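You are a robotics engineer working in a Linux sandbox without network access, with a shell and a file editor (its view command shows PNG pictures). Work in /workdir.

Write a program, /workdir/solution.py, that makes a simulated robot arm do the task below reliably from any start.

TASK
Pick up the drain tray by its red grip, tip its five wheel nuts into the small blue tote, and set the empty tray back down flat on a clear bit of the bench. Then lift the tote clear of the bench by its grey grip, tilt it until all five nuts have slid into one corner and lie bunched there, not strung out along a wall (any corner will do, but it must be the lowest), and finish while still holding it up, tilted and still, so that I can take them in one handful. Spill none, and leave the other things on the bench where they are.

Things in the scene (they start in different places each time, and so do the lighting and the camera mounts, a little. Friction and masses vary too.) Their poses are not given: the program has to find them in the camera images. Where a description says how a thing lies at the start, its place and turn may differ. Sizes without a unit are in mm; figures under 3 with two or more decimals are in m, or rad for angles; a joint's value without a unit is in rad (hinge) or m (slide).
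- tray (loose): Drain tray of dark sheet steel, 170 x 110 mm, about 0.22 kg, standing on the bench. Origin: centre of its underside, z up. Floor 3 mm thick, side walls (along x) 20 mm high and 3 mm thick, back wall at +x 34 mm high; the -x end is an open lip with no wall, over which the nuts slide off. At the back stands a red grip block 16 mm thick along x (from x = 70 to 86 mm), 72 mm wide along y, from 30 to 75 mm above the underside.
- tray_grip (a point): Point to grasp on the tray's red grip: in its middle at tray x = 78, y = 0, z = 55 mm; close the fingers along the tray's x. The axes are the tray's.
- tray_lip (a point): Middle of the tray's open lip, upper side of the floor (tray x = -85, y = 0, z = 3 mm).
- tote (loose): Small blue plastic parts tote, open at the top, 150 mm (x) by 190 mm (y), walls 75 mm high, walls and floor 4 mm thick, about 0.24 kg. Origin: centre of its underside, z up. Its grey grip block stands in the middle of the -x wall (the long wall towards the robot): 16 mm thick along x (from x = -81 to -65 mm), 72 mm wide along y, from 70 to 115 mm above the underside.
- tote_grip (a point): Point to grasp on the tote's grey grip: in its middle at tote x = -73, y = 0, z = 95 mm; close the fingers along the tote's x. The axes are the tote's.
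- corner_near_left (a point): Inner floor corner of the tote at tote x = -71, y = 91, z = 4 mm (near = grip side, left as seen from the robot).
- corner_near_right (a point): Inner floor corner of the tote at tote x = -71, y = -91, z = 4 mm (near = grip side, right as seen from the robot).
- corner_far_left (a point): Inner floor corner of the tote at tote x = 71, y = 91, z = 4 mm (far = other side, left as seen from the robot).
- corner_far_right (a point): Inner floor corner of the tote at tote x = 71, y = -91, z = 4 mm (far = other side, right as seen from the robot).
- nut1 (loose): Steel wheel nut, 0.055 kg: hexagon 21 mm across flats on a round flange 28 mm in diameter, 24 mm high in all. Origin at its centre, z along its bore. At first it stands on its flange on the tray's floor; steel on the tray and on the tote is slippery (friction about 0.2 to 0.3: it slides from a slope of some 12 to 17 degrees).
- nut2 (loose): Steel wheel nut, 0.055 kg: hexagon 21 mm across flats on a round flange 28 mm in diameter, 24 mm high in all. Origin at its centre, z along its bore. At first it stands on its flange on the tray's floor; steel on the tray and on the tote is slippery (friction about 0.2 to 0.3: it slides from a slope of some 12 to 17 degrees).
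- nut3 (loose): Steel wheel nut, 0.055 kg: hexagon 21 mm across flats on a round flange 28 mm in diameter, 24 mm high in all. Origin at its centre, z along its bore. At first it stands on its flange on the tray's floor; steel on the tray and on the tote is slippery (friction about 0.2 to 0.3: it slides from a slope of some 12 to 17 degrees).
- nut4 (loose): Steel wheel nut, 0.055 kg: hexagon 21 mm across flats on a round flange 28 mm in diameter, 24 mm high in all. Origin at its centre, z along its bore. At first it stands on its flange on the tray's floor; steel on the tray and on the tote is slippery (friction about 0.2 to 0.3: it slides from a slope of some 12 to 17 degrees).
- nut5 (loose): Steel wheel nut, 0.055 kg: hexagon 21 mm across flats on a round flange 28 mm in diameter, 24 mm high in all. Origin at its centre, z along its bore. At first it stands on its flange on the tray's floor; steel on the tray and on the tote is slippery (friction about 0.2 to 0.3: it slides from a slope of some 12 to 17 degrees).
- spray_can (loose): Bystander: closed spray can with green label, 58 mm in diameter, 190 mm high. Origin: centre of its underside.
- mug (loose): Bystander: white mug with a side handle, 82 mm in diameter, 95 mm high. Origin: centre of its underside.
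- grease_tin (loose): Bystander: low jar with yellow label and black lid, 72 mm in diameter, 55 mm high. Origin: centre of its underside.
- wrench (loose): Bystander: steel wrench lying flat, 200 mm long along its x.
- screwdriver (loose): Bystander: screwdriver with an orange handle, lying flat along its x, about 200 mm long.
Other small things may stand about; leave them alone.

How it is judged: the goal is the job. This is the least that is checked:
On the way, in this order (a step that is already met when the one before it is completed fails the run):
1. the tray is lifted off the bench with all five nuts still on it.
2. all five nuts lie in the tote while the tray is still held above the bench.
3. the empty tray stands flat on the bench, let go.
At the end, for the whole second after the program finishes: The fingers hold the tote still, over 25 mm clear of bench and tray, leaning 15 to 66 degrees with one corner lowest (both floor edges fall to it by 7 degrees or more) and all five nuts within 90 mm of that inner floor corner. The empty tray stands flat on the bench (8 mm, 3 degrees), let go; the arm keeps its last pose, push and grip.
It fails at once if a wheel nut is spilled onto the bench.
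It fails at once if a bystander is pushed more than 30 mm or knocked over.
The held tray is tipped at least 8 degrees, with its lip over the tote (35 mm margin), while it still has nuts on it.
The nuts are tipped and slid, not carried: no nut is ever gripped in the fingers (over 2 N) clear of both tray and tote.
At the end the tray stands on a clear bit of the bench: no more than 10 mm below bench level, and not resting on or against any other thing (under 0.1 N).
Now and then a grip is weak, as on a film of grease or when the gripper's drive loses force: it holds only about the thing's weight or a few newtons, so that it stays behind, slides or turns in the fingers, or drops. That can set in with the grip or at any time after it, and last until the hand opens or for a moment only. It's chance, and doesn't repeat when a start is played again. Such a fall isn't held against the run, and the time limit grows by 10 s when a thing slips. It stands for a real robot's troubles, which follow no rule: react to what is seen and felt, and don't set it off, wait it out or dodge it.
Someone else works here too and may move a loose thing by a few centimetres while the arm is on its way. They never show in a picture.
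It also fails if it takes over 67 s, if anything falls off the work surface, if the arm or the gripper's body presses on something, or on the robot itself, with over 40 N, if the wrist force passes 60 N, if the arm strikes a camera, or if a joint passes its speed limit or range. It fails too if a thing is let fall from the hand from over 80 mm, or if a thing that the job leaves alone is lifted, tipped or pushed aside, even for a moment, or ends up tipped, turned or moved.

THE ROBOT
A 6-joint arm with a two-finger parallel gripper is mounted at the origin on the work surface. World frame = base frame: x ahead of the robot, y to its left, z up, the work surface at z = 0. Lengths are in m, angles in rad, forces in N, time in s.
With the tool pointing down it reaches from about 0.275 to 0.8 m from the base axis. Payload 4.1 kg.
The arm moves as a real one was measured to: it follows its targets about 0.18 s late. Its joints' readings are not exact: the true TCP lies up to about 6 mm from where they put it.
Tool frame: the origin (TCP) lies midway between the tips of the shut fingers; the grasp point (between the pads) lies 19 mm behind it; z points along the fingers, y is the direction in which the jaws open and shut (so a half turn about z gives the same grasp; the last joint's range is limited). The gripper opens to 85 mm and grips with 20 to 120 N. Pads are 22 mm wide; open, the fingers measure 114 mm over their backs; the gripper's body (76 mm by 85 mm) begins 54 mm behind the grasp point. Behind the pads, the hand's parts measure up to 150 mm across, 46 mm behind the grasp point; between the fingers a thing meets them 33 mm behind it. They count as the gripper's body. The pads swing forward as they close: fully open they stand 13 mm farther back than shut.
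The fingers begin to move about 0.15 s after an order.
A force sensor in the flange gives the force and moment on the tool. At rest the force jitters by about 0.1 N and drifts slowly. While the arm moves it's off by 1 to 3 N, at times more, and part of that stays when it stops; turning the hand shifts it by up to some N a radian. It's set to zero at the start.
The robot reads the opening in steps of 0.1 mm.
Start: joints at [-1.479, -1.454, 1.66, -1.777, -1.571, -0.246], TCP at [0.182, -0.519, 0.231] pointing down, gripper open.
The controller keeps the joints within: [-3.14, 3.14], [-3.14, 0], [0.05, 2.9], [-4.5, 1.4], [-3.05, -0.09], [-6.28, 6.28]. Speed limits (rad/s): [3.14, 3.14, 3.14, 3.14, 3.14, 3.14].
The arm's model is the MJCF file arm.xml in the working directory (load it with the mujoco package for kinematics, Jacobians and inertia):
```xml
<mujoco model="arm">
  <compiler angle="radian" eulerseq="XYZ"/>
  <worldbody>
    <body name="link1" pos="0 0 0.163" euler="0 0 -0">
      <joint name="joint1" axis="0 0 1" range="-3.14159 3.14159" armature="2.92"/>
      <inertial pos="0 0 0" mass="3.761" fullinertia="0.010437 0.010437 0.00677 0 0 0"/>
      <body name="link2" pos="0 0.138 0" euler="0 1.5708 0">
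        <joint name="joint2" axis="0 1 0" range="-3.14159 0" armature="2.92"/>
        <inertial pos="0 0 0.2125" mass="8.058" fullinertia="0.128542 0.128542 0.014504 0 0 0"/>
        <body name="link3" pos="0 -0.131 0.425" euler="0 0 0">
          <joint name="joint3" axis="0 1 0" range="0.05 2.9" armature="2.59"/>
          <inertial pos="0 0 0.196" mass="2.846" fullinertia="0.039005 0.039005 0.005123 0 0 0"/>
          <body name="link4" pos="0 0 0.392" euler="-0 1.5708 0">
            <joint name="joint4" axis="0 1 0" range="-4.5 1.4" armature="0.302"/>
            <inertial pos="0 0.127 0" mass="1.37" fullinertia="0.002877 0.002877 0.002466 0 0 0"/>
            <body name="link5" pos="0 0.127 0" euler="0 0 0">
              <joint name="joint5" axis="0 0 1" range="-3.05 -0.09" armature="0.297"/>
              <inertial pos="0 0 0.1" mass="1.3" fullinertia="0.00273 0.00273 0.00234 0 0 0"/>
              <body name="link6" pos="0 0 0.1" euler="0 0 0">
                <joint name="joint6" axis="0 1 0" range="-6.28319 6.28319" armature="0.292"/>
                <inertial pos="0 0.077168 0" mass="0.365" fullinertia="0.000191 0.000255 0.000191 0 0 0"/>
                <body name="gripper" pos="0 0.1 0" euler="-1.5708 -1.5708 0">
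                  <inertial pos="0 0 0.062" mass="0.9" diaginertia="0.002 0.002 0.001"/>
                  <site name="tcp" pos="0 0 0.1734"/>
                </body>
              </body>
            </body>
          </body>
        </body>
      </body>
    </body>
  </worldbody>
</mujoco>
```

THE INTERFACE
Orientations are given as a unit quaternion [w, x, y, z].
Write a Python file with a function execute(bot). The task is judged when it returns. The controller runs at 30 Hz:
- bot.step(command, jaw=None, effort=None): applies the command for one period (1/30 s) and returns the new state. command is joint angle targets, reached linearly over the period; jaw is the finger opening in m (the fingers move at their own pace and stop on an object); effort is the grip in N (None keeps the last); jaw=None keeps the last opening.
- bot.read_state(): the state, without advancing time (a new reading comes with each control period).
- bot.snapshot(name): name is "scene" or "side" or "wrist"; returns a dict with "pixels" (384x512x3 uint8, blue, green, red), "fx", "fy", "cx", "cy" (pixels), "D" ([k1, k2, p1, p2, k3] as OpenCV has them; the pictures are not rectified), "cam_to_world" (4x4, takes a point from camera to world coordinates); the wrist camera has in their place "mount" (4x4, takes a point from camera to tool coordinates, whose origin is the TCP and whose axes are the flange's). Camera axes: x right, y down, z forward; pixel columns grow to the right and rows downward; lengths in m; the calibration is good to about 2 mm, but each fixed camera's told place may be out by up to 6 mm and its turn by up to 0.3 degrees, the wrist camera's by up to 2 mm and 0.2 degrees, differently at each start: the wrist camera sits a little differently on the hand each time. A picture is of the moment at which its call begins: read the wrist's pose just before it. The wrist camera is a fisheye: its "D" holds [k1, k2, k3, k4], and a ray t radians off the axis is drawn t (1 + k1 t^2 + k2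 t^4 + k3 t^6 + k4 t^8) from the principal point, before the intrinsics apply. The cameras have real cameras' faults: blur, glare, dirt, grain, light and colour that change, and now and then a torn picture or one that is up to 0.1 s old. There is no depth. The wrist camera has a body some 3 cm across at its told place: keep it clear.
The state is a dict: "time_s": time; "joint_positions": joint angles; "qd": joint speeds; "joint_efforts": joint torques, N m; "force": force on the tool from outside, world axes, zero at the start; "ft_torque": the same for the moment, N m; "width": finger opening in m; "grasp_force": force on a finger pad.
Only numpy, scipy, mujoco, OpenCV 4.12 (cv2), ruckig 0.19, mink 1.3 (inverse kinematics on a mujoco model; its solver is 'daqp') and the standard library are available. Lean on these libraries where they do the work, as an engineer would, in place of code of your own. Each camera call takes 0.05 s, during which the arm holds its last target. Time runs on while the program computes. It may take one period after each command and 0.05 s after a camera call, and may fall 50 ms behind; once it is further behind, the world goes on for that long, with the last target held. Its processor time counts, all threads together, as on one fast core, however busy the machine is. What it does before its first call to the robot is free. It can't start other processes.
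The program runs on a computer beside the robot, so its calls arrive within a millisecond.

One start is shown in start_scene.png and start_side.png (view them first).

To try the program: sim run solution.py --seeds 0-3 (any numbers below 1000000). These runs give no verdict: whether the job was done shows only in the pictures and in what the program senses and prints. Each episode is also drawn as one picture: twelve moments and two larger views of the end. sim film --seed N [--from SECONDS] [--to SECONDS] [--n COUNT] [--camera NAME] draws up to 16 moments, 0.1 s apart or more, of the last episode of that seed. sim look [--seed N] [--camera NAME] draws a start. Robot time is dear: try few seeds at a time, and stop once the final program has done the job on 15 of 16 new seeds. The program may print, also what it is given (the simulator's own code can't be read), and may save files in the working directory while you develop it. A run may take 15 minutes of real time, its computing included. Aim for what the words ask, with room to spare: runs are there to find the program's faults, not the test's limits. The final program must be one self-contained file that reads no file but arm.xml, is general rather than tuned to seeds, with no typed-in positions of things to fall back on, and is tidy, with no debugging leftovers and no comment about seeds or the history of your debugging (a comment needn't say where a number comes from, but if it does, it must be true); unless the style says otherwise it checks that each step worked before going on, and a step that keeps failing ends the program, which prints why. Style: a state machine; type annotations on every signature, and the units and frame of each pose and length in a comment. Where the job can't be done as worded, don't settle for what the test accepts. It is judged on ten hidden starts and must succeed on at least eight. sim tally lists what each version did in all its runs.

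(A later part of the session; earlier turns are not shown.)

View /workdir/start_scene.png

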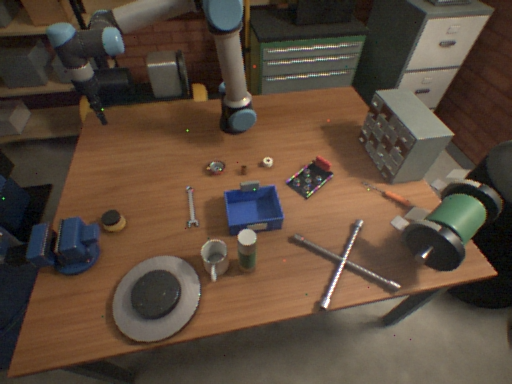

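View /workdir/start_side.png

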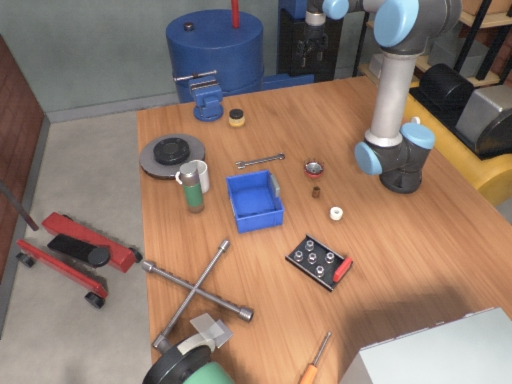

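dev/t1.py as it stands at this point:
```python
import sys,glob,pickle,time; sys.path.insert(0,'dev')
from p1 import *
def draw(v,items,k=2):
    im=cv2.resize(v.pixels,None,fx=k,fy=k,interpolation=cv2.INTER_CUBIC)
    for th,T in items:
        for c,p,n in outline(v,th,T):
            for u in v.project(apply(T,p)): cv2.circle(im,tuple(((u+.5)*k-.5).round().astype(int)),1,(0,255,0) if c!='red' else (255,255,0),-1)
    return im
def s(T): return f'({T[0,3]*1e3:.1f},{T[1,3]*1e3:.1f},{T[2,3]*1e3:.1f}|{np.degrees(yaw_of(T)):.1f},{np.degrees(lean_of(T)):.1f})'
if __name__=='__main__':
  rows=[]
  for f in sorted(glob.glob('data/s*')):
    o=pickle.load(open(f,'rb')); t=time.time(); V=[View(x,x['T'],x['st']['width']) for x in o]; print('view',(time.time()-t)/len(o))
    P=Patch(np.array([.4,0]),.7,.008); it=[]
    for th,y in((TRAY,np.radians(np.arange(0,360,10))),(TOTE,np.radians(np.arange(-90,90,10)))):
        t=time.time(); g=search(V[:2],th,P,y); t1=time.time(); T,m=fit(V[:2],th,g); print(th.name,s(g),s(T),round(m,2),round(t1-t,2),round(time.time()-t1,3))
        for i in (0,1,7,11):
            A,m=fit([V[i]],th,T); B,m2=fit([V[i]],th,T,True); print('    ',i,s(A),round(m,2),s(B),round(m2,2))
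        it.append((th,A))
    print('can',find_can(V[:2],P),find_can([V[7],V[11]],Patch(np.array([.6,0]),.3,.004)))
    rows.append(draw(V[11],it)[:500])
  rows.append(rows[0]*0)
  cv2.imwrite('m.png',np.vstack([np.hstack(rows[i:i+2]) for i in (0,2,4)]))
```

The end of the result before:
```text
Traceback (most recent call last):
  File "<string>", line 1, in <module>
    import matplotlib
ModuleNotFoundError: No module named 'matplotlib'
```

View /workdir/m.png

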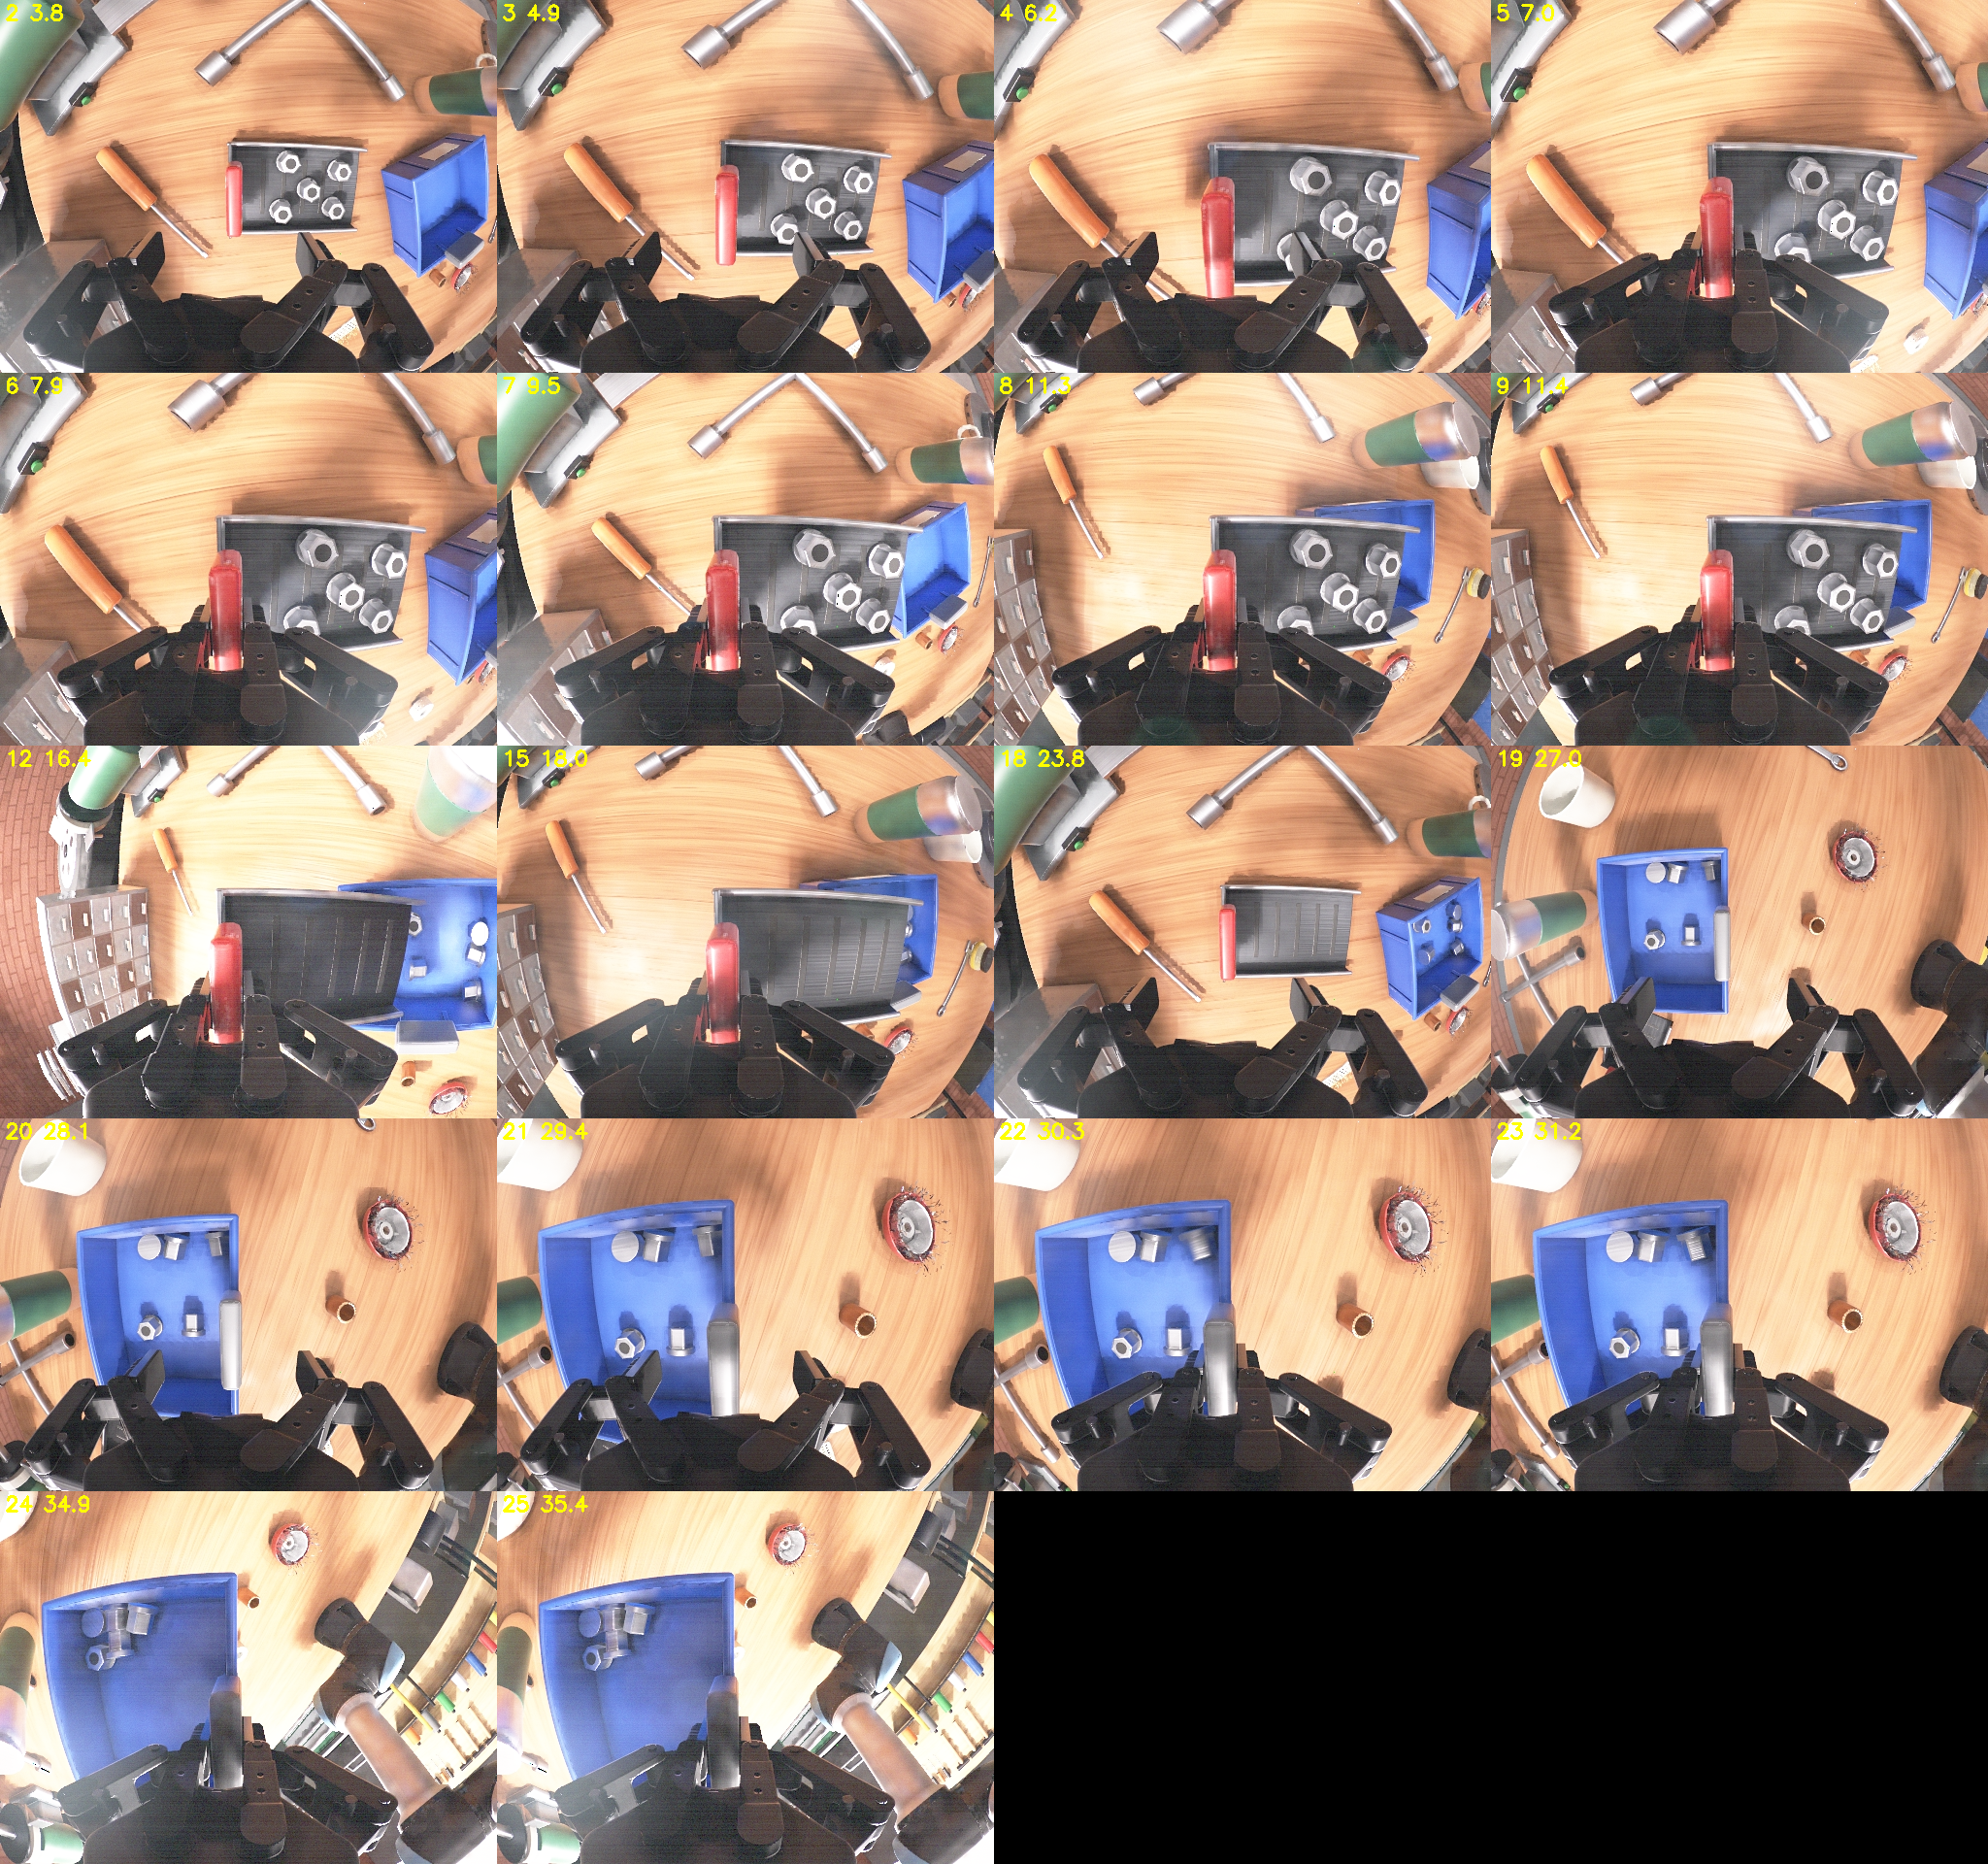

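```bash
cd /workdir; cat > dev/trace.py <<'E'
import pickle,sys,cv2,numpy as np,mujoco
m=mujoco.MjModel.from_xml_path('arm.xml'); d=mujoco.MjData(m)
def fk(q):
    d.qpos[:]=q; mujoco.mj_kinematics(m,d); T=np.eye(4); T[:3,:3]=d.site_xmat[0].reshape(3,3); T[:3,3]=d.site_xpos[0]; return T
def plot(f,t0=0,t1=99):
    st,sh=pickle.load(open(f,'rb')); st=[s for s in st if t0<=s['time_s']<=t1]
    t=np.array([s['time_s'] for s in st]); T=np.array([fk(s['joint_positions']) for s in st])
    F=np.array([s['force'] for s in st]); M=np.array([s['ft_torque'] for s in st]); Mt=np.einsum('nji,nj->ni',T[:,:3,:3],M); Ft=np.einsum('nji,nj->ni',T[:,:3,:3],F)
    Mg=Mt-np.cross([0,0,.1544],Ft)
    ch=[('F world',F),('M tool',Mt),('M grip',Mg),('width',np.array([[min(s['width']*1e3,30)] for s in st])),('grip',np.array([[s['grasp_force']] for s in st])),('xyz',T[:,:3,3])]
    W,H=1800,190; out=[]
    for n,y in ch:
        im=np.full((H,W,3),255,'u1'); lo,hi=y.min(),y.max()+1e-6
        for k in range(int(t[0])+1,int(t[-1])+1):
            x=int((k-t[0])/(t[-1]-t[0])*W); cv2.line(im,(x,0),(x,H),(225,)*3); cv2.putText(im,str(k),(x,H-2),0,.35,(0,0,0))
        z=int(H-5-(0-lo)/(hi-lo)*(H-10)); cv2.line(im,(0,z),(W,z),(180,)*3)
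        for c,col in zip(y.T,[(0,0,255),(0,160,0),(255,0,0)]):
            cv2.polylines(im,[np.c_[(t-t[0])/(t[-1]-t[0])*W,H-5-(c-lo)/(hi-lo)*(H-10)].astype('i4')],False,col,1,cv2.LINE_AA)
        cv2.putText(im,f'{n} {lo:.2f}..{hi:.2f}',(5,15),0,.55,(0,0,0)); im[-1]=0; out.append(im)
    return np.vstack(out)
if __name__=='__main__': cv2.imwrite('t.png',plot(sys.argv[1],*map(float,sys.argv[2:])))
E
python dev/trace.py data/a_9375.pkl
cat > dev/t3.py <<'E'
import sys; sys.path.insert(0,'dev')
from t1 import *
from trace import fk
exec(open('dev/p2.py').read())
ims=[]
for f in sorted(glob.glob('data/a_*')):
    st,sh=pickle.load(open(f,'rb'))
    for i in (5,7,12,24):
        x=sh[i]; T=fk(x['st']['joint_positions']); v=View(x,T,x['st']['width']); th=TRAY if i<20 else TOTE
        ims.append(draw(v,[(th,T@inverse(grasp_in(th,-1)))],2)[200:700,(400 if i<20 else 0):(1000 if i<20 else 600)])
cv2.imwrite('m.png',np.vstack([np.hstack(ims[:4]),np.hstack(ims[4:])]))
E
mv dev/trace.py dev/trc.py; sed -i 's/from trace/from trc/' dev/t3.py; python dev/t3.py
```

View /workdir/t.png

View /workdir/m.png

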